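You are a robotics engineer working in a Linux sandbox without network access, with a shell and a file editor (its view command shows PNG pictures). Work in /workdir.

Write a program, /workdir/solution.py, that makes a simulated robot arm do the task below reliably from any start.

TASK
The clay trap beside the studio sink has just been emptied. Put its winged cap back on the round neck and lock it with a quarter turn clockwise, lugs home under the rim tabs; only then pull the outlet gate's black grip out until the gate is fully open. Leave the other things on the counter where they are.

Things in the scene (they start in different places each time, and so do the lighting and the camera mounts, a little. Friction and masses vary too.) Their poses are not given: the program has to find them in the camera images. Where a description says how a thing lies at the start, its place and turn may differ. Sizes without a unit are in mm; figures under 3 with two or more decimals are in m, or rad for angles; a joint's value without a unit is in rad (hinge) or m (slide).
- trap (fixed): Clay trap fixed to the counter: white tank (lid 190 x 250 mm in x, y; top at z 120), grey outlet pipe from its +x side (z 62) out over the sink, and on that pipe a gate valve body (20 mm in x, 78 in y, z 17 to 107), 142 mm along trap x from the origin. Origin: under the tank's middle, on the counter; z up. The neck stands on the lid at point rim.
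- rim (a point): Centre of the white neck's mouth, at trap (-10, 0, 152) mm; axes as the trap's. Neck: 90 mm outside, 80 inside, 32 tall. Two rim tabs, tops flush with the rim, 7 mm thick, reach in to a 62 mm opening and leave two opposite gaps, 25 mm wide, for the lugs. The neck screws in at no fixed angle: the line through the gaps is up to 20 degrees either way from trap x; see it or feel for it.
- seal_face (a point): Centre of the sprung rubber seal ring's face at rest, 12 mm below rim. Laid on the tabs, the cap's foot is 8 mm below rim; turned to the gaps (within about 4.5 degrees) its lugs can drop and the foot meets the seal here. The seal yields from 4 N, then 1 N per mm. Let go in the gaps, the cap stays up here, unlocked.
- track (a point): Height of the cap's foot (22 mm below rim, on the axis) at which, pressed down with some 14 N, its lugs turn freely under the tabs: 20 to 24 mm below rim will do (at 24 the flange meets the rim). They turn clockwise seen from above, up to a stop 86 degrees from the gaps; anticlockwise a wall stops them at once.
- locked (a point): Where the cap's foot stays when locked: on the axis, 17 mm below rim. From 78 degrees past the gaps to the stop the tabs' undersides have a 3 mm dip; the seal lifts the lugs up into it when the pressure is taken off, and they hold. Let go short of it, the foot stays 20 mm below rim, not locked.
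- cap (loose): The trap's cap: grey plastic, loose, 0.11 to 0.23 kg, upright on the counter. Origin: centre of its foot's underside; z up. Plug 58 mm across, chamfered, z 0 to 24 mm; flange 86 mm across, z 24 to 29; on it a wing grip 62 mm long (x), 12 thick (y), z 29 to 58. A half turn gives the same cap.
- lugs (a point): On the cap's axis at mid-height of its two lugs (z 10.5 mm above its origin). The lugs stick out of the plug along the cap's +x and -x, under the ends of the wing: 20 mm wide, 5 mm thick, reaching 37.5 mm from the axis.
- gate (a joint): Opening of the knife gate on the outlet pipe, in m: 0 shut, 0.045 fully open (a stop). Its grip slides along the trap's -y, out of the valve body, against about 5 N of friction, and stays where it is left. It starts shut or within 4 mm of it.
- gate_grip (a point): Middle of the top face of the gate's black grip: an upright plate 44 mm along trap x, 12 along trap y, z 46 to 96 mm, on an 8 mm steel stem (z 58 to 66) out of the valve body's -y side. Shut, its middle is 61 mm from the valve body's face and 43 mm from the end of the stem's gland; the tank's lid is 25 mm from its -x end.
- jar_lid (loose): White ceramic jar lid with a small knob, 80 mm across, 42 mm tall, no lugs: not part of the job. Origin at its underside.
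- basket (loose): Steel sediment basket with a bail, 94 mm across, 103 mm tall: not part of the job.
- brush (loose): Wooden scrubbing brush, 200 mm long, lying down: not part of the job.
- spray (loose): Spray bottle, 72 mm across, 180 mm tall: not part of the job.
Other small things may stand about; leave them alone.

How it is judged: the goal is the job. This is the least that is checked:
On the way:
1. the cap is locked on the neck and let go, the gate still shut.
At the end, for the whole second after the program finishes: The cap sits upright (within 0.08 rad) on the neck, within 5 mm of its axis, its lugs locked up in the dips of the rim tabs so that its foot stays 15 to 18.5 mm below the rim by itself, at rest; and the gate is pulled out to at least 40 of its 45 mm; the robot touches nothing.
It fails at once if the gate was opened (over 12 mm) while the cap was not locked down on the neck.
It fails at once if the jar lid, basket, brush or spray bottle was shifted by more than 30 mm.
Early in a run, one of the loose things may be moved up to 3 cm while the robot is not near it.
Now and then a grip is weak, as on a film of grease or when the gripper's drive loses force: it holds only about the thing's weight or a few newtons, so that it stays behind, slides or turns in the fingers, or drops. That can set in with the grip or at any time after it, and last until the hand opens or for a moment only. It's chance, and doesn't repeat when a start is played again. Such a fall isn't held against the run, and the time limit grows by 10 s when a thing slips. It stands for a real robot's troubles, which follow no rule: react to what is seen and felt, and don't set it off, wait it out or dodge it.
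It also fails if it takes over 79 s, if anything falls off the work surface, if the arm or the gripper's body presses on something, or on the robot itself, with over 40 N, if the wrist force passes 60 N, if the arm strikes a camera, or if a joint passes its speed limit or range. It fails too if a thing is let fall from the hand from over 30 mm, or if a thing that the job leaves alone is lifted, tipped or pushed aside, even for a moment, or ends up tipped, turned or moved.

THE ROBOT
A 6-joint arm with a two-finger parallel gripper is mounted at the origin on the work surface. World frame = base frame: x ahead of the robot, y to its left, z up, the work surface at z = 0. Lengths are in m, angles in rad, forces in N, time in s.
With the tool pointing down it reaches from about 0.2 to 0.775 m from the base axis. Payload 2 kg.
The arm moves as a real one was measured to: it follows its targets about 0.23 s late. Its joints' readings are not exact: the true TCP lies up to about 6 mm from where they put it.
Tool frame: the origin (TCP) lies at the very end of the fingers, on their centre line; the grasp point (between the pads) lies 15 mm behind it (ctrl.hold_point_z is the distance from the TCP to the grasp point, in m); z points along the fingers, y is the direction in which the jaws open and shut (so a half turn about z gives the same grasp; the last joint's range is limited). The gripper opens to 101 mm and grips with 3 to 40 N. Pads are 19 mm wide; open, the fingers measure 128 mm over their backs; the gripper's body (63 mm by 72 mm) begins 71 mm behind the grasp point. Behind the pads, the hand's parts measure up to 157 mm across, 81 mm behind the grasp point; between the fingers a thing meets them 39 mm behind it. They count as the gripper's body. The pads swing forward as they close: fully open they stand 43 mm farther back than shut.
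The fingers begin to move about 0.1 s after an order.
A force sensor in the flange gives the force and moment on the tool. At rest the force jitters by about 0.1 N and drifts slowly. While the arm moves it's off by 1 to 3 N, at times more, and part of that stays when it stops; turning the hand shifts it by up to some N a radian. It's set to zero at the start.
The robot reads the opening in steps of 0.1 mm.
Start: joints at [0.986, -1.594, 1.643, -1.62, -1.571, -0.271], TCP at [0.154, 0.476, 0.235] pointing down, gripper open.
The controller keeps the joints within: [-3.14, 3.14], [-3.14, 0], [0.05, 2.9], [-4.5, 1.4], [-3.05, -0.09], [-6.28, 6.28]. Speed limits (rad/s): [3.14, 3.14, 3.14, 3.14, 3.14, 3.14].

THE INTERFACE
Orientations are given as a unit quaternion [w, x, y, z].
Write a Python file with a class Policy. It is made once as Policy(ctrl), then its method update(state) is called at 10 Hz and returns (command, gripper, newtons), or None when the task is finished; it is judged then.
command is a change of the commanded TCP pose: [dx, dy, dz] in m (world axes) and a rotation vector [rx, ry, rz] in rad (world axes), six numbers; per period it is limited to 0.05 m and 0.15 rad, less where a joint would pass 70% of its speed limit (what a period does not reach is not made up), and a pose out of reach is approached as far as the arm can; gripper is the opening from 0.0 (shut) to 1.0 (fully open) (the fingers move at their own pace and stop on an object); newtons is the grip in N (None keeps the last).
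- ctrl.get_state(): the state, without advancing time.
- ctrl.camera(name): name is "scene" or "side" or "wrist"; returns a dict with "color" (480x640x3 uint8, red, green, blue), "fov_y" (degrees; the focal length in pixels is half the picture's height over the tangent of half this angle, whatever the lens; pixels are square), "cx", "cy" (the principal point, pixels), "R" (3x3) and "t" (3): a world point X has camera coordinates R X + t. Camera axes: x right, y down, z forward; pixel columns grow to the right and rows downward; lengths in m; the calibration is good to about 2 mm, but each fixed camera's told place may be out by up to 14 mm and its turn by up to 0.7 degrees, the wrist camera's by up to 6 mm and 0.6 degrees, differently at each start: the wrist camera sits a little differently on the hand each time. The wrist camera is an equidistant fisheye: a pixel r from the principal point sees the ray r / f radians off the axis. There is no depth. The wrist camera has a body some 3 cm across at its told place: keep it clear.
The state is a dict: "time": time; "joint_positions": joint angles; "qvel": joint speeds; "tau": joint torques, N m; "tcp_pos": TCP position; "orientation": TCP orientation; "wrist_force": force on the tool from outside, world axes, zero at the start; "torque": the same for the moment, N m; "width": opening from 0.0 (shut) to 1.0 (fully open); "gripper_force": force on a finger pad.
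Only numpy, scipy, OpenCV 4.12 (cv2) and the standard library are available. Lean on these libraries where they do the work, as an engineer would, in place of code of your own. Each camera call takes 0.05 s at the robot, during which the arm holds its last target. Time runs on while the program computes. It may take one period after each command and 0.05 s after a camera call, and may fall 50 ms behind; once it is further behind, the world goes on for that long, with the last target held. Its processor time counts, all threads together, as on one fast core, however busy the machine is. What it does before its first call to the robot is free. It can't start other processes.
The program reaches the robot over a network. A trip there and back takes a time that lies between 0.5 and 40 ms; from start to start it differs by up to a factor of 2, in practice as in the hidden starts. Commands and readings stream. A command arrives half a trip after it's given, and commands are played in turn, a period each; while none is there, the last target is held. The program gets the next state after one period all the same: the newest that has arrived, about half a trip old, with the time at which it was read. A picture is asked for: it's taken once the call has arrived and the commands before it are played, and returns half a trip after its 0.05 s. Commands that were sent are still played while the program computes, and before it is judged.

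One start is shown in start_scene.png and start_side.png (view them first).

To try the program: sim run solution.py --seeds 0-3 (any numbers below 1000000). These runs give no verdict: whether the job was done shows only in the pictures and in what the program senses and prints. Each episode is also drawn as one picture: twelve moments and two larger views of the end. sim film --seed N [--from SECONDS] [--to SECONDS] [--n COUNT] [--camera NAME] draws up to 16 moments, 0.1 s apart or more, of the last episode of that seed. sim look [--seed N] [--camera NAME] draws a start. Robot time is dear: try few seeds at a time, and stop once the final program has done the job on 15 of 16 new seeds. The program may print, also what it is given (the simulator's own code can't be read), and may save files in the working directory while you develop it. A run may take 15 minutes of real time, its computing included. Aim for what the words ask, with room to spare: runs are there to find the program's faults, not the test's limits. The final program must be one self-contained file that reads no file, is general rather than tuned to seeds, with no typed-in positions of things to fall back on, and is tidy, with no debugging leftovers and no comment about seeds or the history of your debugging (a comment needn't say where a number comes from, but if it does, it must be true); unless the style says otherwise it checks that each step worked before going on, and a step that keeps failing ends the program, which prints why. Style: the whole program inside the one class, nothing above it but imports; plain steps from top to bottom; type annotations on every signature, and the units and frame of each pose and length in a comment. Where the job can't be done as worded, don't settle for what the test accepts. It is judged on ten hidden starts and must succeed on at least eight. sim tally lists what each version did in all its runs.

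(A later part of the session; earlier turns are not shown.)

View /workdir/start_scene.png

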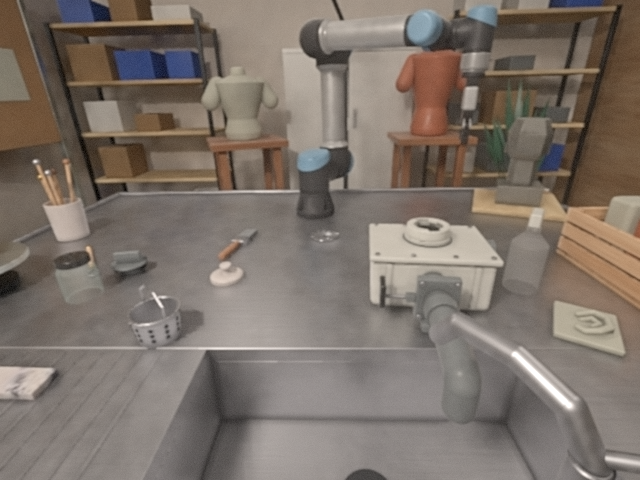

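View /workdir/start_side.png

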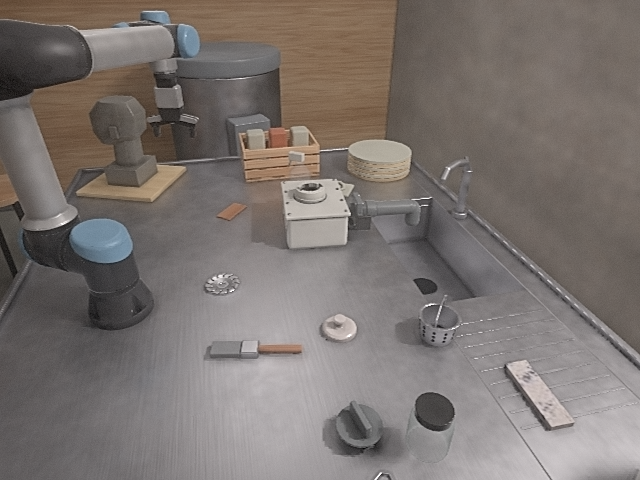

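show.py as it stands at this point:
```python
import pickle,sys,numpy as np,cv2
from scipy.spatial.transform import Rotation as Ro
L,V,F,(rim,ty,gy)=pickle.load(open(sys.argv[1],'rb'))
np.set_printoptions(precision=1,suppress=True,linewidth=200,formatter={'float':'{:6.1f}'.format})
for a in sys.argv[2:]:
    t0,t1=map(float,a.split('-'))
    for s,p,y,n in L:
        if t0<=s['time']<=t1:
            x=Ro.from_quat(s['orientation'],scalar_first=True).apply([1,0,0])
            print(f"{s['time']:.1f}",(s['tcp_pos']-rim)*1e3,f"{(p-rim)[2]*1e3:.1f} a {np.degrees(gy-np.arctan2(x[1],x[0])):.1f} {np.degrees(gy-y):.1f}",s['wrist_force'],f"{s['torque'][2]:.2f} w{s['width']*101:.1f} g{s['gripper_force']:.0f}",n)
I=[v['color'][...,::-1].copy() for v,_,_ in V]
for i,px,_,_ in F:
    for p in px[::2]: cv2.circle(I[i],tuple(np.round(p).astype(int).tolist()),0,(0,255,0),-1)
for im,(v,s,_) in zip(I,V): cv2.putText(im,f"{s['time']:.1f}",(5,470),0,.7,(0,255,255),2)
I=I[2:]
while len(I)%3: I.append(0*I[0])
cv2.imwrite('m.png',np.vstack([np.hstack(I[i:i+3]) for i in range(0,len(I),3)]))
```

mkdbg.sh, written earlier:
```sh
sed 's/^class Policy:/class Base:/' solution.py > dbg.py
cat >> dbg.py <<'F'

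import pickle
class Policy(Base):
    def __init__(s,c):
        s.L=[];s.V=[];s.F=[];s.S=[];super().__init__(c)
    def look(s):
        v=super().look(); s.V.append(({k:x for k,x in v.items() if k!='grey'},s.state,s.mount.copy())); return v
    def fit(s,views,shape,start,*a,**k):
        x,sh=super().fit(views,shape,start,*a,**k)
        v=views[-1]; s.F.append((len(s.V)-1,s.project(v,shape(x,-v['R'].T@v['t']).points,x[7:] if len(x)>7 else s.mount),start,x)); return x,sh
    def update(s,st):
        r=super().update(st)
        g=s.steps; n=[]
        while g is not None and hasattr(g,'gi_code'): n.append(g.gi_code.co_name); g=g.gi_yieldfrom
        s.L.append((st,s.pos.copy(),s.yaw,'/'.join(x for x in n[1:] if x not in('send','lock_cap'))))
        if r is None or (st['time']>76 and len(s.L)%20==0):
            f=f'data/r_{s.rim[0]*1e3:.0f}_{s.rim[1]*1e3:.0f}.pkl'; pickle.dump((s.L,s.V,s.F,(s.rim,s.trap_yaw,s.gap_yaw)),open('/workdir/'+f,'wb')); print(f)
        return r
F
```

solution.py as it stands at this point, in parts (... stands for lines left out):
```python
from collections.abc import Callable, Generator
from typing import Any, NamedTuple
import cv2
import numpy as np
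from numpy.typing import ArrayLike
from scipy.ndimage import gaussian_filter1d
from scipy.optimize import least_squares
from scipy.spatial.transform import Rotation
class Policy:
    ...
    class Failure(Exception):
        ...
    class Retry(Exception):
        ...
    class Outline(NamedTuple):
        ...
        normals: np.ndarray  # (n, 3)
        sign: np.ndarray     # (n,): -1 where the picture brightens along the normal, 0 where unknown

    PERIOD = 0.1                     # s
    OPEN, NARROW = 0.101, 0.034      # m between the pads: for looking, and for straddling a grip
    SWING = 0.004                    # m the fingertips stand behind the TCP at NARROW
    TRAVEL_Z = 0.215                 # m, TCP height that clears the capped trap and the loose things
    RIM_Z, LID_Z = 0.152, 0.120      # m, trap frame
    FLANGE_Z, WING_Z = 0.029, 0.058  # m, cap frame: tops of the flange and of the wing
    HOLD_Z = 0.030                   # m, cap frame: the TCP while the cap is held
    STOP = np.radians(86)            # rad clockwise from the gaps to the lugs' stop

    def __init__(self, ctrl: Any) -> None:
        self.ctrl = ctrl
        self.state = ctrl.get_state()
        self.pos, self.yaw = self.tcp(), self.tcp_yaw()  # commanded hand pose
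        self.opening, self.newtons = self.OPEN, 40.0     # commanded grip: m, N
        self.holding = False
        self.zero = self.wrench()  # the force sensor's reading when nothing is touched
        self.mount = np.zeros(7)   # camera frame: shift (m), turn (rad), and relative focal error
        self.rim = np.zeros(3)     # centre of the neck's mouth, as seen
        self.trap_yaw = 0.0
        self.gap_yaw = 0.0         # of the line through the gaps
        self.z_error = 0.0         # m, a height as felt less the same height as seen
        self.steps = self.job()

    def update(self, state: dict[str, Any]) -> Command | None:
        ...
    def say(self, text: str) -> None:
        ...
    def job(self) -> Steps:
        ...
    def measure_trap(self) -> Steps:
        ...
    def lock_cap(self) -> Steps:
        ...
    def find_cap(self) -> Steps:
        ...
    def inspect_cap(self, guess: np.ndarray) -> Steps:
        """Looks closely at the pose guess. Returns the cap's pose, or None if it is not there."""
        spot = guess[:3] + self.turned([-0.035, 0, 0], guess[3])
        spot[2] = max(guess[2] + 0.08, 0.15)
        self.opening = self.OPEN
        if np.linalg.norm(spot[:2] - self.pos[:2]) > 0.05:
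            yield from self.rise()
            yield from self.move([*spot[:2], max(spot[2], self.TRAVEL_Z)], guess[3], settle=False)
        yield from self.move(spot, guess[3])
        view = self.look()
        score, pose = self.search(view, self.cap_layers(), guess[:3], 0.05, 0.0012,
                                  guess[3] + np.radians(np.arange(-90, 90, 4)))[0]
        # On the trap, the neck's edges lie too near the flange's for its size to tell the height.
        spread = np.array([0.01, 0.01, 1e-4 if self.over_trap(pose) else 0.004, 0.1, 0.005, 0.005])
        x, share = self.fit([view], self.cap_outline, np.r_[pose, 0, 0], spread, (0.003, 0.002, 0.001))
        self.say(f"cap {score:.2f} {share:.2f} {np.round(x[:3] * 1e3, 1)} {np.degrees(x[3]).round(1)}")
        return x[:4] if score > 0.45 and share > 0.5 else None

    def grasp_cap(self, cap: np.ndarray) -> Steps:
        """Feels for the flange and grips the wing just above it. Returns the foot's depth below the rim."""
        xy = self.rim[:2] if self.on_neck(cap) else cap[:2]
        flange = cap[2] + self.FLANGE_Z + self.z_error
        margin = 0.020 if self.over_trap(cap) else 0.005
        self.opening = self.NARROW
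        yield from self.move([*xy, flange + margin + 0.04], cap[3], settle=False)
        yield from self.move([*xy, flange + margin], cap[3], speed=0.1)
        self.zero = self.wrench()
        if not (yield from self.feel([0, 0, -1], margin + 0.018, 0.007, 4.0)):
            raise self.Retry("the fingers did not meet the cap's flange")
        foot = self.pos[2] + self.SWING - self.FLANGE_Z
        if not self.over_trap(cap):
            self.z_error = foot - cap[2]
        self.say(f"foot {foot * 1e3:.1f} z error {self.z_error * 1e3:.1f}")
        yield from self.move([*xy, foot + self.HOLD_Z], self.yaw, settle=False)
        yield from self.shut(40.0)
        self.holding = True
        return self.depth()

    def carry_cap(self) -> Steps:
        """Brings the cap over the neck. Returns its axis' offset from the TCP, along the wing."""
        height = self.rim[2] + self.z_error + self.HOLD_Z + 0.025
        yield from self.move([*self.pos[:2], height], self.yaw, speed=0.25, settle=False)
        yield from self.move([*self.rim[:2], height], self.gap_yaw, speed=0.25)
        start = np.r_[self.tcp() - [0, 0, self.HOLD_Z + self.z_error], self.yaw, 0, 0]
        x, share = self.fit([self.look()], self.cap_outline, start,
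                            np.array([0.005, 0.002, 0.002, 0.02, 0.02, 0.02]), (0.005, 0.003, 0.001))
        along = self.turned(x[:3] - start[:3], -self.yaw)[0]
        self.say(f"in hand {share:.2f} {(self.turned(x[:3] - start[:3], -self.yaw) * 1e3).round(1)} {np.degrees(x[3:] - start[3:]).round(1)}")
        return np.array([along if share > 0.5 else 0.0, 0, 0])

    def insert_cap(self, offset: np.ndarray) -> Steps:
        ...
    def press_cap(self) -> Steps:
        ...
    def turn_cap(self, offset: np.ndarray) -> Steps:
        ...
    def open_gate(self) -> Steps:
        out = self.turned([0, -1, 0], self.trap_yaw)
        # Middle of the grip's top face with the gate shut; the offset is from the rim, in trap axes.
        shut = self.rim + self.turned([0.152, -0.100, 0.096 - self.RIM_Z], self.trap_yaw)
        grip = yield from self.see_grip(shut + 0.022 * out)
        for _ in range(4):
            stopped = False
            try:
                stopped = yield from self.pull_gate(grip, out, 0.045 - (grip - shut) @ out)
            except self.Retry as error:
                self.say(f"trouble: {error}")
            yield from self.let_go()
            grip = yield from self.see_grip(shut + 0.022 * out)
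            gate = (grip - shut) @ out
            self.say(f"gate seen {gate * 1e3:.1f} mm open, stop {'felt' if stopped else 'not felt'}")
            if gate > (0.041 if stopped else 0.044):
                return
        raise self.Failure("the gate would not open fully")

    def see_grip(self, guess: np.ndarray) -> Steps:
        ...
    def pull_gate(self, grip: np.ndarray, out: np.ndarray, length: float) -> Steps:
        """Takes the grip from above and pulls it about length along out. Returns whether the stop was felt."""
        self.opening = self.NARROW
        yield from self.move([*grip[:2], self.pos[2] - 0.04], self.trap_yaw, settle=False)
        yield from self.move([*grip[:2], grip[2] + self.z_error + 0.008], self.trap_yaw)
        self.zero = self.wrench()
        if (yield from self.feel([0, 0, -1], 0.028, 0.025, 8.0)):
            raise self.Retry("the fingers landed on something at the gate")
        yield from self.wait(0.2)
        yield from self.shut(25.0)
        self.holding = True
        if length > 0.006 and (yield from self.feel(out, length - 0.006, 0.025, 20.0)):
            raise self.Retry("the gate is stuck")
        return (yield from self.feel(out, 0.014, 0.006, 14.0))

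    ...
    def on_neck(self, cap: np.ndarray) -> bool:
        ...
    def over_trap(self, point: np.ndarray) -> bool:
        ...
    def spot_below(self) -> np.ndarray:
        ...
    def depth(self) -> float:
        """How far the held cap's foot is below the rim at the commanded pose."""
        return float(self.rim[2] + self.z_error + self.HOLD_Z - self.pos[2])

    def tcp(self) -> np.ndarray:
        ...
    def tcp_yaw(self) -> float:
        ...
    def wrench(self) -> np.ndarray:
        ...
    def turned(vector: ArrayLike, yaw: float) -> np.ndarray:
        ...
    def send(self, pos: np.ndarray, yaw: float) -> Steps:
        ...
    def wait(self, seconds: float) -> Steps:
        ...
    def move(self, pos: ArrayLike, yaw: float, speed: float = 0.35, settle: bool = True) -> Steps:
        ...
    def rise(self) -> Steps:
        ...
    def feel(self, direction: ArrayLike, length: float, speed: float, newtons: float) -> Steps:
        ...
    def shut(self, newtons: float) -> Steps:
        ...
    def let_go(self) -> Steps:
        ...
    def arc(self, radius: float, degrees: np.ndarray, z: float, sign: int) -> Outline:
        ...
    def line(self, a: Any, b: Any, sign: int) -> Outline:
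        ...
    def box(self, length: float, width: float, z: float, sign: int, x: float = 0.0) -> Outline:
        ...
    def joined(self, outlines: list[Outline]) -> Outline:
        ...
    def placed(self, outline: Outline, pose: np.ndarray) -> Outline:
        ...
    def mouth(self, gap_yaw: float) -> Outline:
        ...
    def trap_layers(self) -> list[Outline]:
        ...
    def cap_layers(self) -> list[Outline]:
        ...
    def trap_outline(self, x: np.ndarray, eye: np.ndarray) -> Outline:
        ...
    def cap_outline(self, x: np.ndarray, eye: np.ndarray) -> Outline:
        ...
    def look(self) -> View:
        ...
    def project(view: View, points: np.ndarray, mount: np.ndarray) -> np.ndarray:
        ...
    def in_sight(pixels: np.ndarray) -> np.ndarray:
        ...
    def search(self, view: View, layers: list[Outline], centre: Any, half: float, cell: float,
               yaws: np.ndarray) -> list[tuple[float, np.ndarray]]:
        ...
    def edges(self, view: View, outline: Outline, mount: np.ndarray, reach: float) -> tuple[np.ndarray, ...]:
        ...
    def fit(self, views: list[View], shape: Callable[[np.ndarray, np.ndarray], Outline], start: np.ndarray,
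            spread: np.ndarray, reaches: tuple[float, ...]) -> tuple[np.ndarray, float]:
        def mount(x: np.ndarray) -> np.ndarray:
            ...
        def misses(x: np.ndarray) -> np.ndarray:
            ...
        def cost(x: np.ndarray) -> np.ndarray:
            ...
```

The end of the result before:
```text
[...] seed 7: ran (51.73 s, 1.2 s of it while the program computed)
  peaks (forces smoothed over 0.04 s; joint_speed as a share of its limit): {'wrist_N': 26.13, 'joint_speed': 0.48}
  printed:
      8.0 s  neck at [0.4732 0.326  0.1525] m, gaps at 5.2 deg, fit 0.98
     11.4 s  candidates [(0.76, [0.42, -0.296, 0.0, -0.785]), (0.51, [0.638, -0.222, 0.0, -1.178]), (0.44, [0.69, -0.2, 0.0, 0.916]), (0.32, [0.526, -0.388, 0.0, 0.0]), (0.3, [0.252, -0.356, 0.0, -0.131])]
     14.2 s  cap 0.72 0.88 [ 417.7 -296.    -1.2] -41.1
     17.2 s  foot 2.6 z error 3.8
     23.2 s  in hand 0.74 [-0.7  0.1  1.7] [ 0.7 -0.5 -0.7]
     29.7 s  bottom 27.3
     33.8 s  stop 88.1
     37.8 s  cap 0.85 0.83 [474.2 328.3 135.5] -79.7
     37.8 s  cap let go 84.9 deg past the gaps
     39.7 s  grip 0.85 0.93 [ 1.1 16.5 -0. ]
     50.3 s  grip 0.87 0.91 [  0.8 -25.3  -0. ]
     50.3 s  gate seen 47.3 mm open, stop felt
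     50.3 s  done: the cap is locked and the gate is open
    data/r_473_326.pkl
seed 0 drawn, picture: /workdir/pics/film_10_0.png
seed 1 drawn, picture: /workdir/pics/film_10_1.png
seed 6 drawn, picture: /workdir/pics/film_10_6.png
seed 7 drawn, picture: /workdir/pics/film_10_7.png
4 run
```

```bash
cd /workdir; python3 show.py data/r_473_326.pkl 16.9-18.2 26.5-30 | cut -c1-130 | awk 'NR%2';  python3 show.py data/r_486_111.pkl 16.9-18.2 25.5-35.5 | cut -c1-130
```

View /workdir/m.png

```text
16.9 [ -55.6 -622.0 -123.6] -126.0 a 46.4 46.4 [  -2.1   -4.2    0.1] -0.06 w34.0 g0 grasp_cap/feel
17.1 [ -55.5 -622.0 -125.0] -125.0 a 46.4 46.4 [  -3.6   -2.7    6.3] -0.03 w34.1 g3 grasp_cap/feel
17.3 [ -55.4 -622.2 -125.0] -120.0 a 46.3 46.4 [  -5.5   -0.8   12.0] -0.01 w34.1 g6 grasp_cap/move
17.5 [ -55.6 -622.0 -123.0] -120.0 a 46.4 46.4 [  -2.2   -4.4   -0.7] -0.06 w34.0 g0 grasp_cap/shut/wait
17.7 [ -55.5 -622.0 -120.6] -120.0 a 46.4 46.4 [  -3.2   -5.2    0.2] -0.05 w13.1 g1 grasp_cap/shut/wait
17.9 [ -55.6 -622.0 -120.1] -115.8 a 46.4 46.4 [  -2.1   -3.8   -1.7] -0.06 w10.9 g35 carry_cap/move
18.1 [ -55.7 -621.9 -119.0] -87.3 a 46.4 46.4 [  -2.2   -4.0   -2.1] -0.06 w10.9 g35 carry_cap/move
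26.6 [   0.7    0.0   20.6] 17.8 a -0.0 0.0 [  -0.3   -3.1   -1.0] -0.03 w10.9 g35 insert_cap/feel
26.8 [   0.8    0.0   19.2] 16.8 a 0.0 0.0 [  -0.6   -4.1    3.0] -0.03 w10.9 g36 press_cap/feel
27.0 [   0.9   -0.0   18.0] 15.8 a 0.0 0.0 [  -1.1   -4.7    4.2] -0.02 w10.9 g36 press_cap/feel
27.2 [   0.9   -0.0   16.9] 14.9 a 0.0 0.0 [  -1.0   -5.0    5.5] -0.02 w10.9 g36 press_cap/feel
27.4 [   1.0   -0.0   16.0] 13.9 a 0.0 0.0 [  -0.4   -4.9    6.1] -0.03 w10.9 g37 press_cap/feel
27.6 [   1.1    0.0   15.2] 12.9 a 0.0 0.0 [  -0.4   -4.7    6.0] -0.02 w10.9 g38 press_cap/feel
27.8 [   1.1   -0.0   14.2] 12.0 a 0.0 0.0 [  -0.6   -4.9    7.2] -0.03 w10.9 g39 press_cap/feel
28.0 [   1.1    0.0   13.3] 11.0 a 0.0 0.0 [  -0.7   -5.3    7.8] -0.03 w10.9 g40 press_cap/feel
28.2 [   1.1    0.0   12.4] 10.0 a 0.0 0.0 [  -1.4   -5.3    9.3] -0.02 w10.9 g40 press_cap/feel
28.4 [   1.1    0.0   11.5] 9.0 a 0.0 0.0 [  -1.2   -5.0    9.7] -0.01 w10.9 g41 press_cap/feel
28.6 [   1.1    0.0   10.6] 8.1 a 0.0 0.0 [  -1.6   -5.1   10.5] -0.01 w10.9 g42 press_cap/feel
28.8 [   1.2    0.1    9.8] 7.1 a 0.0 0.0 [  -1.7   -5.0   11.2] -0.02 w10.9 g42 press_cap/feel
29.0 [   1.3    0.1    8.9] 6.1 a 0.0 0.0 [  -2.0   -5.4   12.2] -0.01 w10.9 g43 press_cap/feel
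29.2 [   1.3    0.0    7.9] 5.2 a 0.0 0.0 [  -1.8   -5.4   13.0] -0.02 w10.9 g44 press_cap/feel
29.4 [   1.3    0.1    7.0] 4.2 a 0.0 0.0 [  -2.2   -5.5   14.1] -0.01 w10.9 g45 press_cap/feel
29.6 [   1.3    0.1    6.5] 6.5 a 0.0 0.0 [  -5.2   -7.4   22.1] -0.02 w10.9 g50 press_cap/feel
29.8 [   1.5    0.1    6.6] 7.7 a 0.0 0.0 [  -2.6   -6.1   16.3] -0.02 w10.9 g49 press_cap/move/wait
30.0 [   1.4    0.1    8.0] 7.7 a 0.0 0.0 [  -1.0   -5.0   12.8] -0.01 w10.9 g47 press_cap/move/wait
16.9 [ 104.3 -416.6 -125.4] -127.8 a -95.2 -95.2 [  -0.9    0.3    0.3] -0.02 w34.0 g0 grasp_cap/feel
17.0 [ 104.3 -416.6 -126.1] -128.5 a -95.2 -95.2 [  -1.1   -0.2    0.3] -0.04 w34.0 g0 grasp_cap/feel
17.1 [ 104.4 -416.6 -126.7] -126.7 a -95.2 -95.2 [  -1.3    1.0    4.2] 0.00 w34.1 g2 grasp_cap/feel
17.2 [ 104.7 -416.8 -126.8] -124.2 a -95.2 -95.2 [  -4.2    3.0   11.5] 0.00 w34.1 g5 grasp_cap/move
17.3 [ 104.6 -416.7 -126.8] -121.7 a -95.2 -95.2 [  -3.0    2.2    8.2] 0.01 w34.1 g4 grasp_cap/move
17.4 [ 104.4 -416.6 -126.4] -121.7 a -95.2 -95.2 [  -1.0    0.8   -0.1] -0.02 w34.0 g0 grasp_cap/shut/wait
17.5 [ 104.3 -416.6 -124.9] -121.7 a -95.2 -95.2 [  -0.8    0.6    0.0] -0.03 w34.0 g0 grasp_cap/shut/wait
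17.6 [ 104.3 -416.6 -123.3] -121.7 a -95.2 -95.2 [  -1.4    0.3   -0.5] -0.01 w26.8 g0 grasp_cap/shut/wait
17.7 [ 104.3 -416.6 -122.4] -121.7 a -95.2 -95.2 [  -1.4    0.9    0.2] -0.02 w14.1 g1 grasp_cap/shut/wait
17.8 [ 104.3 -416.6 -122.0] -121.7 a -95.2 -95.2 [  -1.5    0.3   -1.4] -0.02 w10.9 g35 grasp_cap/shut/wait
17.9 [ 104.3 -416.5 -121.9] -117.5 a -95.2 -95.2 [  -1.6    0.5   -1.4] -0.01 w10.9 g35 carry_cap/move
18.0 [ 104.3 -416.5 -121.9] -106.1 a -95.2 -95.2 [  -1.3    0.4   -1.4] -0.02 w11.5 g18 carry_cap/move
18.1 [ 104.2 -416.5 -121.0] -89.0 a -95.2 -95.2 [  -1.3    0.1   -2.0] -0.03 w11.5 g17 carry_cap/move
25.6 [  -1.6    0.3   19.4] 16.5 a -0.0 -0.0 [   2.6   -5.3   -0.8] 0.19 w11.5 g17 insert_cap/feel
25.7 [  -1.6    0.3   18.5] 16.0 a -0.0 -0.0 [   2.8   -5.1   -0.8] 0.20 w11.5 g17 press_cap/feel
25.8 [  -1.6    0.3   17.7] 15.5 a -0.0 -0.0 [   1.6   -5.4    2.1] 0.21 w11.6 g17 press_cap/feel
25.9 [  -1.6    0.3   17.0] 15.0 a -0.0 -0.0 [   1.6   -5.6    2.0] 0.21 w11.6 g17 press_cap/feel
26.0 [  -1.5    0.2   16.5] 14.5 a -0.0 -0.0 [   1.9   -6.1    2.3] 0.20 w11.6 g17 press_cap/feel
26.1 [  -1.4    0.2   16.0] 14.0 a -0.0 -0.0 [   1.7   -6.3    3.0] 0.21 w11.6 g17 press_cap/feel
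26.2 [  -1.4    0.2   15.5] 13.6 a 0.0 -0.0 [   1.8   -6.3    3.4] 0.22 w11.6 g17 press_cap/feel
26.3 [  -1.4    0.2   15.0] 13.1 a -0.0 -0.0 [   1.8   -6.3    4.0] 0.21 w11.6 g17 press_cap/feel
26.4 [  -1.4    0.2   14.6] 12.6 a -0.0 -0.0 [   1.7   -6.4    4.3] 0.20 w11.6 g17 press_cap/feel
26.5 [  -1.4    0.2   14.1] 12.1 a 0.0 -0.0 [   1.4   -6.3    4.9] 0.20 w11.6 g17 press_cap/feel
26.6 [  -1.4    0.2   13.6] 11.6 a -0.0 -0.0 [   1.4   -6.2    5.2] 0.19 w11.6 g17 press_cap/feel
26.7 [  -1.3    0.2   13.2] 11.1 a -0.0 -0.0 [   1.6   -6.0    5.9] 0.20 w11.7 g17 press_cap/feel
26.8 [  -1.3    0.2   12.8] 10.7 a -0.0 -0.0 [   1.2   -5.9    6.8] 0.22 w11.7 g17 press_cap/feel
26.9 [  -1.3    0.2   12.3] 10.2 a -0.0 -0.0 [   1.4   -6.1    6.7] 0.20 w11.7 g17 press_cap/feel
27.0 [  -1.3    0.2   11.8] 9.7 a -0.0 -0.0 [   1.0   -6.3    6.9] 0.21 w11.7 g17 press_cap/feel
27.1 [  -1.3    0.2   11.4] 9.2 a 0.0 -0.0 [   0.9   -6.5    7.6] 0.21 w11.7 g17 press_cap/feel
27.2 [  -1.2    0.2   11.0] 8.7 a -0.0 -0.0 [   0.9   -6.3    8.2] 0.22 w11.7 g17 press_cap/feel
27.3 [  -1.2    0.2   10.5] 8.2 a 0.0 -0.0 [   0.9   -6.5    8.8] 0.21 w11.7 g17 press_cap/feel
27.4 [  -1.2    0.2   10.0] 7.7 a -0.0 -0.0 [   0.8   -6.4    8.9] 0.22 w11.7 g17 press_cap/feel
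27.5 [  -1.2    0.2    9.6] 7.3 a 0.0 -0.0 [   0.9   -6.6    9.3] 0.22 w11.7 g17 press_cap/feel
27.6 [  -1.1    0.2    9.2] 6.8 a -0.0 -0.0 [   0.8   -6.3   10.0] 0.21 w11.7 g17 press_cap/feel
27.7 [  -1.2    0.2    8.7] 6.3 a -0.0 -0.0 [   0.7   -6.5   10.1] 0.20 w11.7 g17 press_cap/feel
27.8 [  -1.1    0.2    8.2] 5.8 a -0.0 -0.0 [   0.4   -6.5   10.5] 0.19 w11.7 g17 press_cap/feel
27.9 [  -1.1    0.2    7.8] 5.3 a -0.0 -0.0 [   0.4   -6.6   11.3] 0.21 w11.8 g17 press_cap/feel
28.0 [  -1.1    0.2    7.3] 4.8 a -0.0 -0.0 [   0.5   -6.5   11.5] 0.21 w11.8 g17 press_cap/feel
28.1 [  -1.0    0.1    6.9] 4.3 a 0.0 -0.0 [   0.5   -6.3   12.2] 0.20 w11.8 g17 press_cap/feel
28.2 [  -1.0    0.1    6.4] 3.9 a 0.0 -0.0 [   0.5   -6.8   12.6] 0.21 w11.8 g17 press_cap/feel
28.3 [  -1.0    0.2    6.0] 3.4 a -0.0 -0.0 [   0.7   -6.4   13.0] 0.20 w11.8 g17 press_cap/feel
28.4 [  -1.0    0.1    5.5] 2.9 a 0.0 -0.0 [   0.8   -6.5   13.2] 0.22 w11.8 g17 press_cap/feel
28.5 [  -0.9    0.1    5.1] 2.4 a 0.0 -0.0 [   1.0   -6.4   13.3] 0.21 w11.8 g17 press_cap/feel
28.6 [  -0.9    0.2    4.7] 1.9 a -0.0 -0.0 [   0.9   -6.7   14.0] 0.22 w11.8 g17 press_cap/feel
28.7 [  -0.8    0.1    4.2] 1.4 a 0.0 -0.0 [   0.7   -6.7   14.0] 0.21 w11.8 g17 press_cap/feel
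28.8 [  -0.6    0.1    4.0] 1.0 a 0.0 -0.0 [   0.5   -7.5   19.4] 0.22 w11.9 g18 press_cap/feel
28.9 [  -0.4    0.0    3.9] 3.9 a 0.0 -0.0 [   0.2   -8.2   23.9] 0.21 w11.9 g18 press_cap/feel
29.0 [  -0.1   -0.0    3.7] 5.1 a 0.0 -0.0 [  -0.1   -8.7   27.9] 0.22 w12.1 g18 press_cap/move
29.1 [  -0.2   -0.0    3.9] 5.1 a 0.0 -0.0 [   3.1   -7.9   18.3] 0.21 w12.0 g12 press_cap/move/wait
29.2 [  -0.5    0.0    4.5] 5.1 a 0.0 -0.0 [   3.6   -7.5   13.6] 0.23 w11.8 g16 press_cap/move/wait
29.3 [  -0.5    0.1    5.3] 5.1 a 0.0 -0.0 [   3.5   -7.5   13.0] 0.20 w11.8 g17 press_cap/move/wait
29.4 [  -0.6    0.1    5.8] 5.1 a -0.0 -0.0 [   3.6   -6.9   12.3] 0.21 w11.8 g17 press_cap/move/wait
29.5 [  -0.6    0.0    6.1] 5.1 a 0.0 3.4 [   3.5   -7.2   12.0] 0.20 w11.8 g17 turn_cap
29.6 [  -0.6    0.1    6.2] 5.1 a 0.0 6.9 [   3.8   -7.0   11.9] 0.21 w11.8 g17 turn_cap
29.7 [  -0.7    0.2    6.2] 5.1 a 0.8 10.3 [   2.9   -7.4   12.0] 0.31 w11.8 g17 turn_cap
29.8 [  -0.7    0.3    6.1] 5.1 a 2.8 13.8 [   2.1   -6.2   12.5] 0.30 w11.8 g17 turn_cap
29.9 [  -0.8    0.4    6.1] 5.1 a 5.6 17.2 [   1.6   -5.6   12.4] 0.32 w11.8 g17 turn_cap
30.0 [  -0.8    0.5    6.1] 5.1 a 8.7 20.6 [   1.9   -5.7   12.6] 0.33 w11.8 g17 turn_cap
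30.1 [  -0.7    0.6    6.1] 5.1 a 12.1 24.1 [   1.5   -6.4   11.8] 0.32 w11.8 g17 turn_cap
30.2 [  -0.7    0.8    6.1] 5.1 a 15.4 27.5 [   1.1   -6.0   11.7] 0.35 w11.8 g17 turn_cap
30.3 [  -0.6    0.8    6.1] 5.1 a 18.9 30.9 [   0.9   -6.7   12.6] 0.35 w11.8 g17 turn_cap
30.4 [  -0.6    0.9    6.1] 5.1 a 22.3 34.4 [   0.4   -6.9   12.6] 0.35 w11.8 g17 turn_cap
30.5 [  -0.6    1.0    6.1] 5.1 a 25.7 37.8 [   0.3   -7.0   12.5] 0.36 w11.8 g17 turn_cap
30.6 [  -0.5    1.0    6.2] 5.1 a 29.2 41.3 [  -0.0   -7.0   12.0] 0.37 w11.8 g17 turn_cap
30.7 [  -0.5    1.1    6.1] 5.1 a 32.6 44.7 [  -0.1   -7.2   11.7] 0.39 w11.8 g17 turn_cap
30.8 [  -0.4    1.1    6.1] 5.1 a 36.0 48.1 [  -0.4   -8.0   12.0] 0.40 w11.8 g17 turn_cap
30.9 [  -0.3    1.1    6.1] 5.1 a 39.5 51.6 [  -0.6   -9.9   12.6] 0.45 w11.8 g19 turn_cap
31.0 [  -0.3    1.0    6.1] 5.1 a 42.9 55.0 [  -1.0  -10.2   12.3] 0.47 w11.9 g18 turn_cap
31.1 [  -0.2    1.0    6.1] 5.1 a 46.4 58.4 [  -1.3  -11.0   12.4] 0.44 w11.9 g17 turn_cap
31.2 [  -0.1    1.0    6.1] 5.1 a 49.8 61.9 [  -1.2  -10.7   12.4] 0.44 w11.9 g16 turn_cap
31.3 [  -0.1    1.1    6.1] 5.1 a 53.2 65.3 [  -2.1  -10.7   12.0] 0.45 w11.9 g16 turn_cap
31.4 [  -0.1    1.1    6.1] 5.1 a 56.7 68.8 [  -3.8  -11.2   12.0] 0.47 w11.9 g17 turn_cap
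31.5 [  -0.1    1.2    6.0] 5.1 a 60.1 72.2 [  -4.7  -11.1   12.2] 0.46 w11.8 g17 turn_cap
31.6 [  -0.1    1.2    6.0] 5.1 a 63.5 75.6 [  -6.1  -12.3   11.7] 0.50 w11.9 g19 turn_cap
31.7 [  -0.1    1.2    5.9] 5.1 a 67.0 79.1 [  -6.4  -11.4   12.1] 0.53 w11.9 g19 turn_cap
31.8 [  -0.0    1.3    5.9] 5.1 a 70.4 79.9 [  -7.1  -11.3   12.5] 0.52 w12.3 g17 turn_cap
31.9 [   0.1    1.3    5.9] 5.1 a 73.8 80.8 [  -6.4  -10.9   12.8] 0.51 w12.5 g17 turn_cap
32.0 [   0.3    1.3    5.9] 5.1 a 76.7 81.6 [  -6.1  -10.8   12.4] 0.51 w12.6 g17 turn_cap
32.1 [   0.3    1.3    6.0] 5.1 a 78.6 82.5 [  -5.8  -10.6   13.1] 0.49 w12.6 g16 turn_cap
32.2 [   0.4    1.3    6.0] 5.1 a 80.0 83.4 [  -6.3  -10.3   12.7] 0.47 w12.6 g15 turn_cap
32.3 [   0.5    1.5    6.0] 5.1 a 81.0 84.2 [  -5.5   -9.3   12.3] 0.45 w11.7 g20 turn_cap
32.4 [   0.6    1.5    6.0] 5.1 a 82.0 85.1 [  -5.6   -9.5   12.8] 0.46 w11.8 g17 turn_cap
32.5 [   0.5    1.5    6.0] 5.1 a 82.9 85.9 [  -5.6   -8.9   12.8] 0.43 w11.8 g17 turn_cap
32.6 [   0.5    1.5    6.0] 5.1 a 83.8 86.8 [  -6.5   -8.9   12.5] 0.43 w11.8 g17 turn_cap
32.7 [   0.5    1.6    6.0] 5.1 a 84.6 87.7 [  -6.6   -8.8   12.3] 0.48 w11.9 g17 turn_cap
32.8 [   0.5    1.6    6.0] 5.1 a 85.5 88.5 [  -6.4   -8.2   12.4] 0.48 w12.0 g17 turn_cap
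32.9 [   0.5    1.6    6.0] 5.1 a 86.3 89.4 [  -6.9   -7.9   12.3] 0.49 w12.2 g17 turn_cap
33.0 [   0.5    1.6    6.0] 5.1 a 87.2 90.2 [  -7.1   -8.2   12.1] 0.49 w12.4 g17 turn_cap
33.1 [   0.5    1.6    5.9] 5.1 a 88.1 91.1 [  -7.0   -8.5   12.2] 0.51 w12.7 g17 turn_cap
33.2 [   0.5    1.6    5.9] 5.1 a 88.9 92.0 [  -7.9   -8.1   12.0] 0.52 w12.9 g17 turn_cap
33.3 [   0.5    1.6    5.9] 5.1 a 89.8 92.8 [  -7.9   -8.3   12.3] 0.52 w13.2 g17 turn_cap
33.4 [   0.5    1.6    5.8] 5.1 a 90.6 93.7 [  -7.7   -8.5   11.9] 0.51 w13.4 g17 turn_cap
33.5 [   0.5    1.6    5.9] 5.1 a 91.5 94.5 [  -7.8   -8.4   12.2] 0.53 w13.7 g17 turn_cap
33.6 [   0.5    1.6    5.9] 5.1 a 92.3 91.3 [  -8.5   -8.8   12.1] 0.52 w13.9 g17 turn_cap/move
33.7 [   0.5    1.6    5.8] 5.1 a 93.2 91.3 [  -8.7   -8.5   12.1] 0.53 w14.2 g17 turn_cap/move/wait
33.8 [   0.5    1.6    5.8] 5.1 a 93.1 91.3 [  -8.5   -8.2   12.2] 0.49 w14.3 g16 turn_cap/move/wait
33.9 [   0.5    1.6    5.8] 5.1 a 92.3 91.3 [  -8.1   -8.5   12.8] 0.49 w14.0 g16 turn_cap/move/wait
34.0 [   0.5    1.6    5.8] 5.1 a 91.8 91.3 [  -8.6   -7.9   13.0] 0.49 w13.8 g17 turn_cap/move/wait
34.1 [   0.6    1.6    5.9] 5.1 a 91.5 91.3 [  -8.2   -8.3   12.8] 0.49 w13.7 g17 turn_cap/move/wait
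34.2 [   0.6    1.6    5.9] 5.1 a 91.4 91.3 [  -8.2   -8.0   12.8] 0.47 w13.6 g17 turn_cap/move/wait
34.3 [   0.5    1.6    5.9] 7.4 a 91.4 91.3 [  -8.1   -8.1   12.8] 0.48 w13.6 g17 turn_cap/move
34.4 [   0.5    1.6    5.9] 9.6 a 91.3 91.3 [  -7.9   -8.0   12.6] 0.48 w13.6 g17 turn_cap/move
34.5 [   0.5    1.6    6.3] 9.6 a 91.3 91.3 [  -7.1   -7.9    9.9] 0.51 w13.5 g17 turn_cap/move/wait
34.6 [   0.5    1.6    7.5] 9.6 a 91.3 91.3 [  -7.4   -8.1    8.3] 0.53 w13.4 g17 turn_cap/move/wait
34.7 [   0.3    1.7    8.7] 9.6 a 91.3 91.3 [  -7.6   -7.3    7.3] 0.52 w13.2 g17 turn_cap/move/wait
34.8 [   0.3    1.7    9.3] 9.6 a 91.3 91.3 [  -8.3   -7.8    6.4] 0.55 w13.1 g17 turn_cap/move/wait
34.9 [   0.2    1.7    9.6] 9.6 a 91.3 91.3 [  -8.3   -7.4    5.6] 0.55 w13.1 g17 let_go/wait
35.0 [   0.2    1.7    9.7] 9.6 a 91.3 91.3 [  -8.4   -7.4    5.9] 0.55 w13.0 g17 let_go/wait
35.1 [   0.5    1.6   10.0] 9.6 a 91.3 91.3 [  -6.5   -7.9    7.4] 0.30 w20.1 g4 let_go/wait
35.2 [   0.4    1.5    9.7] 9.6 a 91.3 91.3 [  -3.8   -8.5    0.2] 0.31 w32.8 g0 let_go/wait
35.3 [   0.4    1.5    9.6] 9.6 a 91.3 91.3 [  -3.7   -8.5   -0.1] 0.30 w34.0 g0 let_go/wait
35.4 [   0.4    1.5    9.6] 9.6 a 91.3 91.3 [  -3.9   -8.5   -0.3] 0.29 w34.0 g0 let_go/wait
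35.5 [   0.4    1.5    9.6] 13.8 a 91.3 91.3 [  -3.8   -8.2   -0.0] 0.31 w34.0 g0 let_go/move
```

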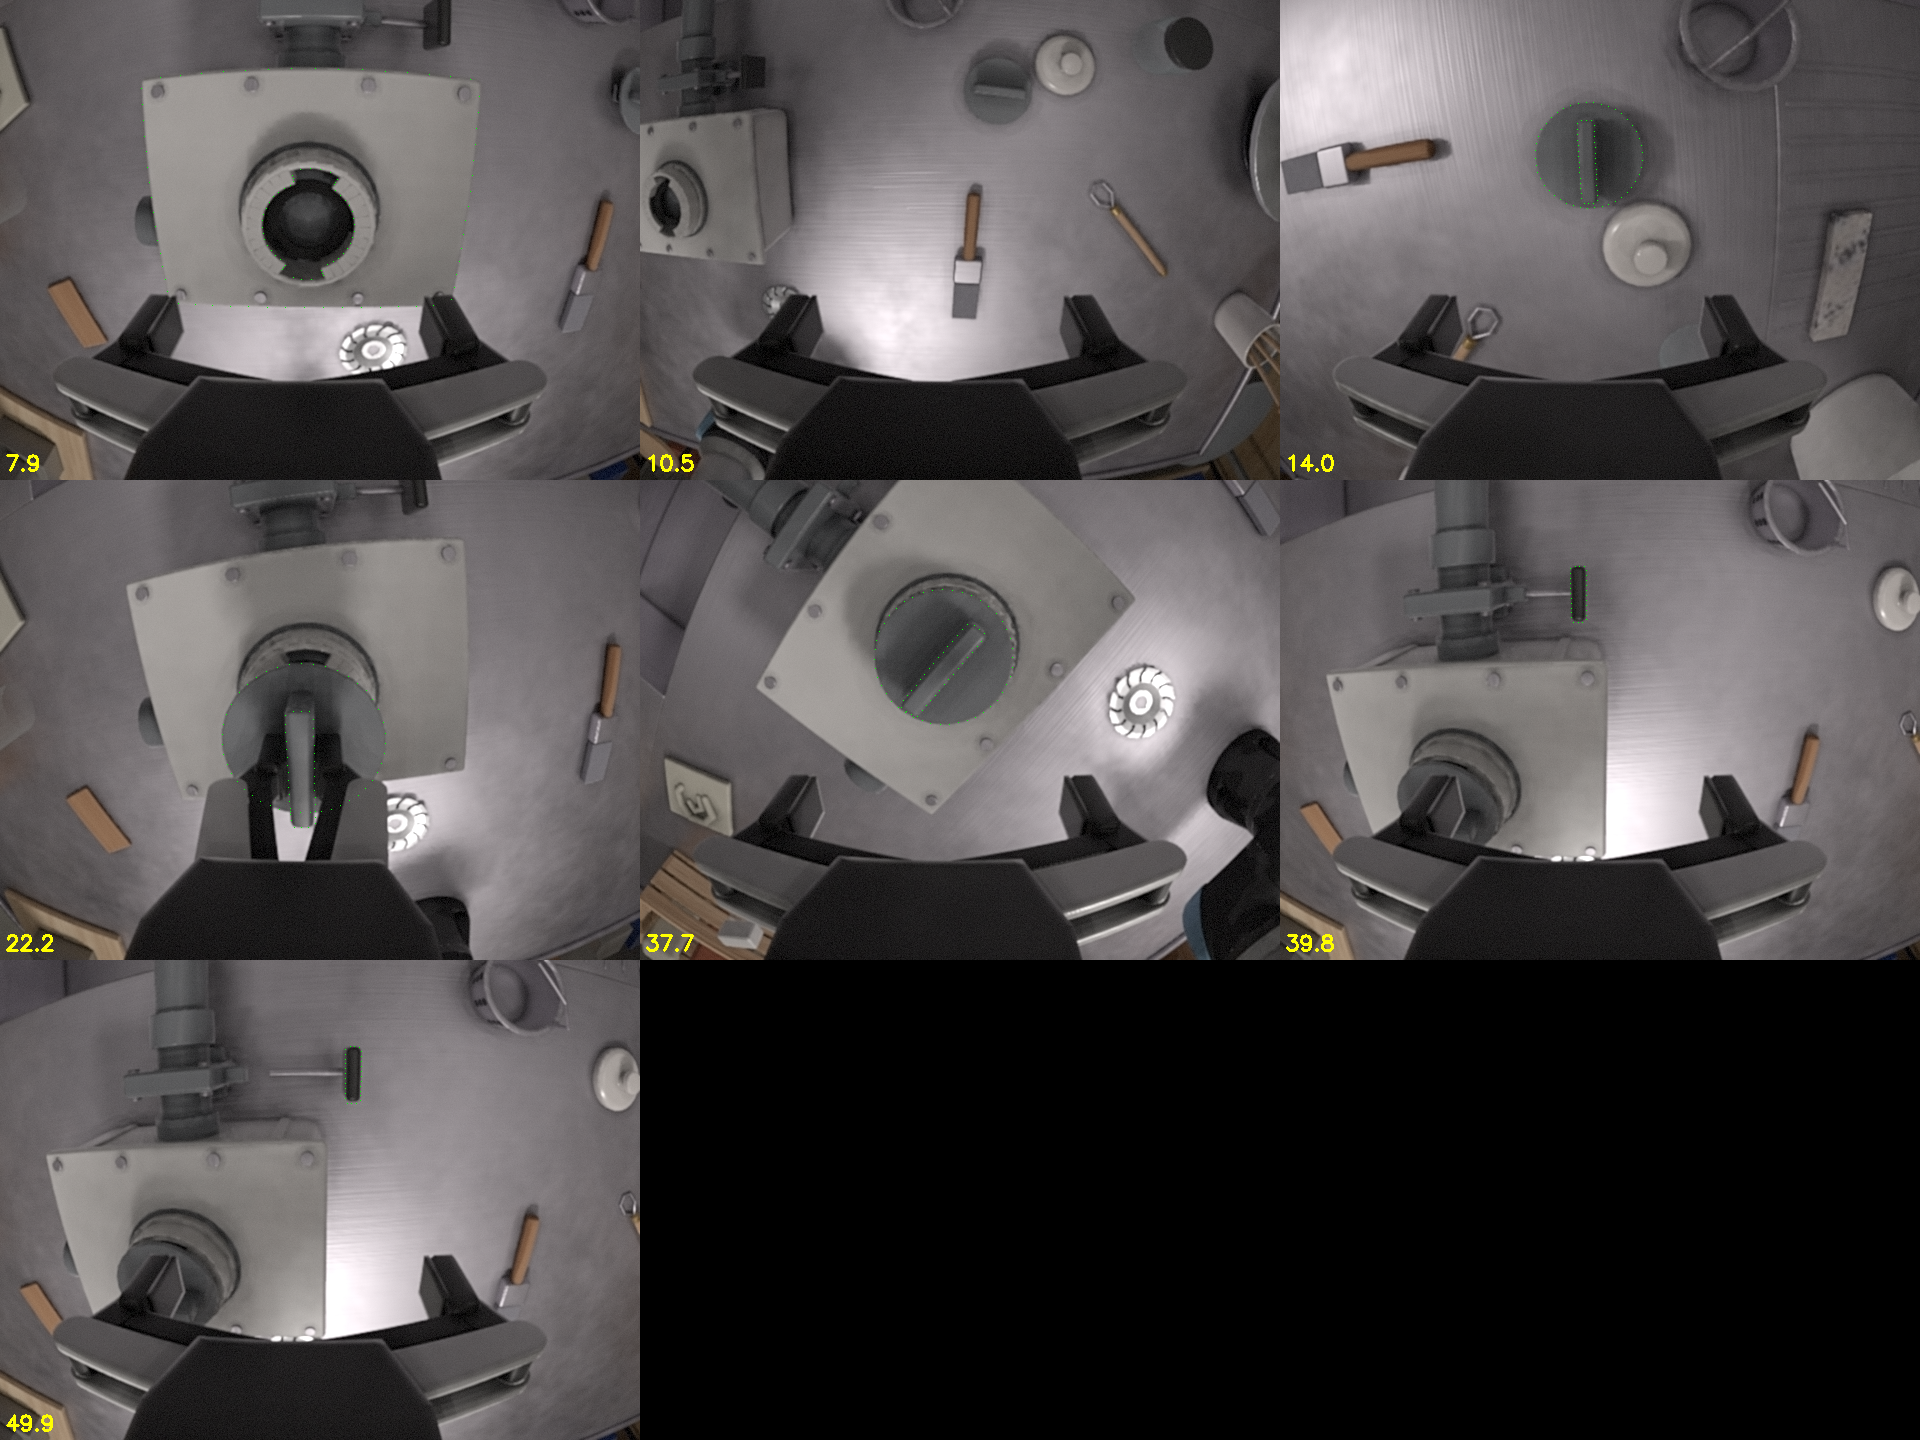

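```bash
cd /workdir; cat > edit.py <<'E'
s=open('solution.py').read()
def R(a,b):
    global s
    assert s.count(a)==1,a
    s=s.replace(a,b)
R("self.z_error = 0.0         # m, a height as felt less the same height as seen","self.counter_z = 0.0       # the counter's height in the arm's readings, as felt")
R("flange = cap[2] + self.FLANGE_Z + self.z_error\n        margin = 0.020 if self.over_trap(cap) else 0.005",
  "on_trap = self.over_trap(cap)\n        flange = self.counter_z + self.FLANGE_Z + (cap[2] if on_trap else 0.0)\n        margin = 0.016 if on_trap else 0.005")
R("if not self.over_trap(cap):\n            self.z_error = foot - cap[2]","if not on_trap and abs(foot) < 0.008:\n            self.counter_z = foot")
R(' z error {self.z_error * 1e3:.1f}','')
R("height = self.rim[2] + self.z_error + self.HOLD_Z + 0.025","height = self.counter_z + self.RIM_Z + self.HOLD_Z + 0.025")
R("start = np.r_[self.tcp() - [0, 0, self.HOLD_Z + self.z_error], self.yaw, 0, 0]","start = np.r_[self.tcp()[:2], self.rim[2] - self.depth(), self.yaw, 0, 0]")
R("grip[2] + self.z_error + 0.008","self.counter_z + self.GRIP_Z + 0.006")
R("0.096 - self.RIM_Z","self.GRIP_Z - self.RIM_Z")
R("    RIM_Z, LID_Z = 0.152, 0.120      # m, trap frame\n","    RIM_Z, LID_Z = 0.152, 0.120      # m, trap frame\n    GRIP_Z = 0.096                   # m, trap frame: top of the gate's grip\n")
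R("float(self.rim[2] + self.z_error + self.HOLD_Z","float(self.counter_z + self.RIM_Z + self.HOLD_Z")
R("else 0.044)","else 0.045)")
open('solution.py','w').write(s)
E
python3 edit.py; cat > off2.py <<'E'
import pickle,glob
from solution import *
np.set_printoptions(precision=3,suppress=True,linewidth=160)
class C:
    def get_state(s): return s.st
    def camera(s,n): return s.v
for f in glob.glob('data/r_*.pkl'):
    L,V,F,(rim,ty,gy)=pickle.load(open(f,'rb'))
    v,st,m=V[4]; c=C();c.st=st;c.v=v;p=Policy(c);p.mount=m; view=p.look()
    out=[]
    for sc,pose in p.search(view,p.cap_layers(),[*st['tcp_pos'][:2],0],.2,.0012,np.radians(np.arange(-90,90,4))):
        x,sh=p.fit([view],p.cap_outline,np.r_[pose,0,0],np.array([.01,.01,.004,.1,.005,.005]),(.003,.002,.001))
        out.append(f"{sc:.2f}/{sh:.2f}@{p.project(view,x[:3],m).round().astype(int)}")
    print(f,*out)
E
python3 off2.py
```

```text
data/r_481_49.pkl 0.80/0.90@[308 153] 0.31/0.69@[143  88] 0.24/0.69@[253 163] 0.22/0.42@[150 141] 0.22/0.49@[361 169]
data/r_473_326.pkl 0.74/0.85@[308 156] 0.26/0.68@[290  24] 0.25/0.57@[476 235] 0.24/0.67@[365 162] 0.21/0.62@[233  87]
data/r_377_249.pkl 0.71/0.88@[303 156] 0.34/0.86@[229  19] 0.26/0.54@[418 246] 0.25/0.55@[239 218] 0.16/0.61@[196 246]
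data/r_507_32.pkl 0.63/0.84@[307 167] 0.34/0.65@[237 261] 0.34/0.70@[188 165] 0.29/0.70@[147 243] 0.29/0.60@[128  69]
data/r_486_111.pkl 0.73/0.85@[309 151] 0.38/0.81@[441  56] 0.28/0.61@[375 243] 0.26/0.69@[366 150] 0.25/0.56@[444 135]
```

```bash
cd /workdir; sed -i 's/score > 0.45 and share > 0.5/score > 0.48 and share > 0.5/' solution.py; cat > mkinj.sh <<'E'
sh mkdbg.sh; sed 's/^class Policy(Base):/class Dbg(Base):/' dbg.py > inj.py
cat >> inj.py <<'F'
class Policy(Dbg):
    n=0; weak=False; done=set()
    def update(s,st):
        r=super().update(st)
        if r is None: return r
        ph=s.L[-1][3]; k=round(s.rim[1]*100); p=st['tcp_pos']; d=np.linalg.norm(p[:2]-s.rim[:2])
        drop=s.holding and 'carry' in ph and {5:p[2]>.10,25:d<.11,33:d<.4,3:d<.002}.get(k,False)
        if drop and 'd' not in s.done: s.done.add('d'); s.n=4; print('INJECT drop',st['time'])
        for w in('turn_cap','pull_gate'):
            if k==11 and w in ph and s.holding and w not in s.done: s.done.add(w); s.weak=True; print('INJECT weak',st['time'])
        if r[1]>0: s.weak=False
        if s.n>0: s.n-=1; return r[0],.135,r[2]
        return r[0],r[1],3. if s.weak else r[2]
F
E
sh mkinj.sh; sim run inj.py --seeds 0,1,6,7 | cut -c1-220
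```

```text
seed 0: ran (57.78 s, 1.77 s of it while the program computed)
  peaks (forces smoothed over 0.04 s; joint_speed as a share of its limit): {'wrist_N': 32.93, 'joint_speed': 0.46}
  printed:
      8.3 s  neck at [0.4812 0.0492 0.1534] m, gaps at -5.7 deg, fit 0.99
     10.7 s  candidates [(0.66, [0.488, -0.458, 0.0, 0.916]), (0.41, [0.676, -0.18, 0.0, 0.524]), (0.41, [0.482, -0.168, 0.0, 0.0]), (0.4, [0.708, -0.04, 0.0, -0.131])]
     13.8 s  cap 0.80 0.88 [ 490.7 -455.3   -0.5] 50.5
     17.2 s  foot 2.9
    INJECT drop 18.6
     19.3 s  trouble: the grip slipped: the fingers are 0 mm apart
     21.7 s  cap 0.78 0.89 [ 492.6 -458.8   -0.8] 48.4
     25.4 s  foot 3.0
     30.8 s  in hand 0.65 [1.3 0.6 0.5] [ 0.7  1.1 -0.8]
     36.7 s  bottom 24.8
     40.5 s  stop 85.5
     44.5 s  cap 0.74 0.76 [481.9  49.6 136.4] -93.3
     44.5 s  cap let go 87.6 deg past the gaps
     46.3 s  grip 0.77 0.95 [ 3.4 19.3 -0. ]
     56.4 s  grip 0.84 0.96 [  3.3 -23.5  -0. ]
     56.4 s  gate seen 45.5 mm open, stop felt
     56.4 s  done: the cap is locked and the gate is open
    data/r_481_49.pkl
seed 1: stopped at 22.88 s: the force at the wrist passed 60 N (22.88 s, 1.27 s of it while the program computed)
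  peaks (forces smoothed over 0.04 s; joint_speed as a share of its limit): {'wrist_N': 61.21, 'joint_speed': 0.47}
  printed:
      7.8 s  neck at [0.377  0.2494 0.1535] m, gaps at 9.9 deg, fit 0.97
     11.0 s  candidates [(0.69, [0.562, -0.192, 0.0, -0.654]), (0.38, [0.694, -0.216, 0.0, -1.571]), (0.35, [0.592, -0.374, 0.0, -0.393]), (0.32, [0.432, 0.08, 0.0, -0.131])]
     13.6 s  cap 0.72 0.87 [ 561.5 -192.3   -0.7] -33.0
     17.0 s  foot 2.7
    INJECT drop 21.0667
     22.2 s  in hand 0.40 [-0.2  0.5 -1. ] [ 0.5 -0.9 -1.1]
seed 6: ran (51.03 s, 1.28 s of it while the program computed)
  peaks (forces smoothed over 0.04 s; joint_speed as a share of its limit): {'wrist_N': 34.74, 'joint_speed': 0.46}
  printed:
      7.9 s  neck at [0.4861 0.111  0.1548] m, gaps at -10.5 deg, fit 0.95
     10.6 s  candidates [(0.72, [0.59, -0.308, 0.0, 1.44]), (0.33, [0.64, -0.414, 0.0, 0.524]), (0.32, [0.64, -0.314, 0.0, 1.309])]
     14.1 s  cap 0.73 0.90 [ 590.6 -305.6    0.7] 84.4
     17.4 s  foot 2.9
     22.4 s  in hand 0.73 [2.1 0.1 1.6] [ 0.1  0.2 -1.2]
     28.3 s  bottom 24.7
    INJECT weak 28.7917
     37.0 s  cap 0.69 0.75 [486.4 112.6 137.8] -96.0
     37.0 s  cap let go 85.5 deg past the gaps
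     39.0 s  grip 0.86 0.95 [ 1.7 18.  -0. ]
    INJECT weak 42.8333
     49.6 s  grip 0.88 0.89 [  1.4 -23.7  -0. ]
     49.6 s  gate seen 45.7 mm open, stop not felt
     49.6 s  done: the cap is locked and the gate is open
    data/r_486_111.pkl
seed 7: ran (62.05 s, 3.93 s of it while the program computed)
  peaks (forces smoothed over 0.04 s; joint_speed as a share of its limit): {'wrist_N': 21.88, 'joint_speed': 0.52}
  printed:
      8.1 s  neck at [0.4732 0.326  0.1526] m, gaps at 5.2 deg, fit 0.97
     11.6 s  candidates [(0.74, [0.418, -0.296, 0.0, -0.785]), (0.52, [0.638, -0.222, 0.0, -1.178]), (0.44, [0.69, -0.2, 0.0, 0.916]), (0.32, [0.528, -0.364, 0.0, 0.785]), (0.29, [0.252, -0.356, 0.0, -0.131])]
     14.3 s  cap 0.72 0.82 [ 417.6 -295.9   -1.2] -41.5
     17.6 s  foot 2.5
    INJECT drop 21.2167
     21.9 s  trouble: the grip slipped: the fingers are 0 mm apart
     24.3 s  cap 0.14 0.31 [ 4.340e+02  1.657e+02 -3.000e-01] -19.9
     27.7 s  candidates [(0.51, [0.642, -0.224, 0.0, -0.916]), (0.45, [0.69, -0.2, 0.0, 0.916]), (0.42, [0.498, -0.124, 0.0, 1.309]), (0.31, [0.53, -0.388, 0.0, 0.0]), (0.3, [0.252, -0.356, 0.0, -0.131])]
     30.6 s  cap 0.40 0.74 [ 6.434e+02 -2.225e+02 -2.000e-01] -61.2
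     34.8 s  cap 0.45 0.69 [ 674.  -185.1   -5.7] 53.0
     39.0 s  candidates [(0.46, [0.589, 0.312, 0.0, 1.44]), (0.46, [0.449, 0.324, 0.12, -1.44]), (0.45, [0.463, 0.328, 0.142, 1.309]), (0.42, [0.345, 0.594, 0.0, 1.178]), (0.4, [0.297, 0.634, 0.0, 1.047])]
     42.7 s  cap 0.40 0.71 [608.8 315.7   1.2] 86.0
     47.7 s  cap 0.40 0.47 [474.8 338.9 120. ] -6.8
     51.6 s  candidates [(0.38, [0.502, -0.116, 0.0, -1.571]), (0.36, [0.254, 0.018, 0.0, 1.178]), (0.3, [0.226, -0.344, 0.0, 0.0]), (0.3, [0.508, -0.364, 0.0, 0.916]), (0.29, [0.358, -0.328, 0.0, -0.131])]
     55.3 s  cap 0.36 0.73 [ 495.  -111.3   -6.9] -107.2
     60.5 s  cap 0.40 0.79 [254.4  41.   -6. ] 36.5
     60.5 s  stopped: no upright cap is in sight
    data/r_473_326.pkl
seed 0 drawn, picture: /workdir/pics/film_14_0.png
seed 1 drawn, picture: /workdir/pics/film_14_1.png
seed 6 drawn, picture: /workdir/pics/film_14_6.png
seed 7 drawn, picture: /workdir/pics/film_14_7.png
4 run
```

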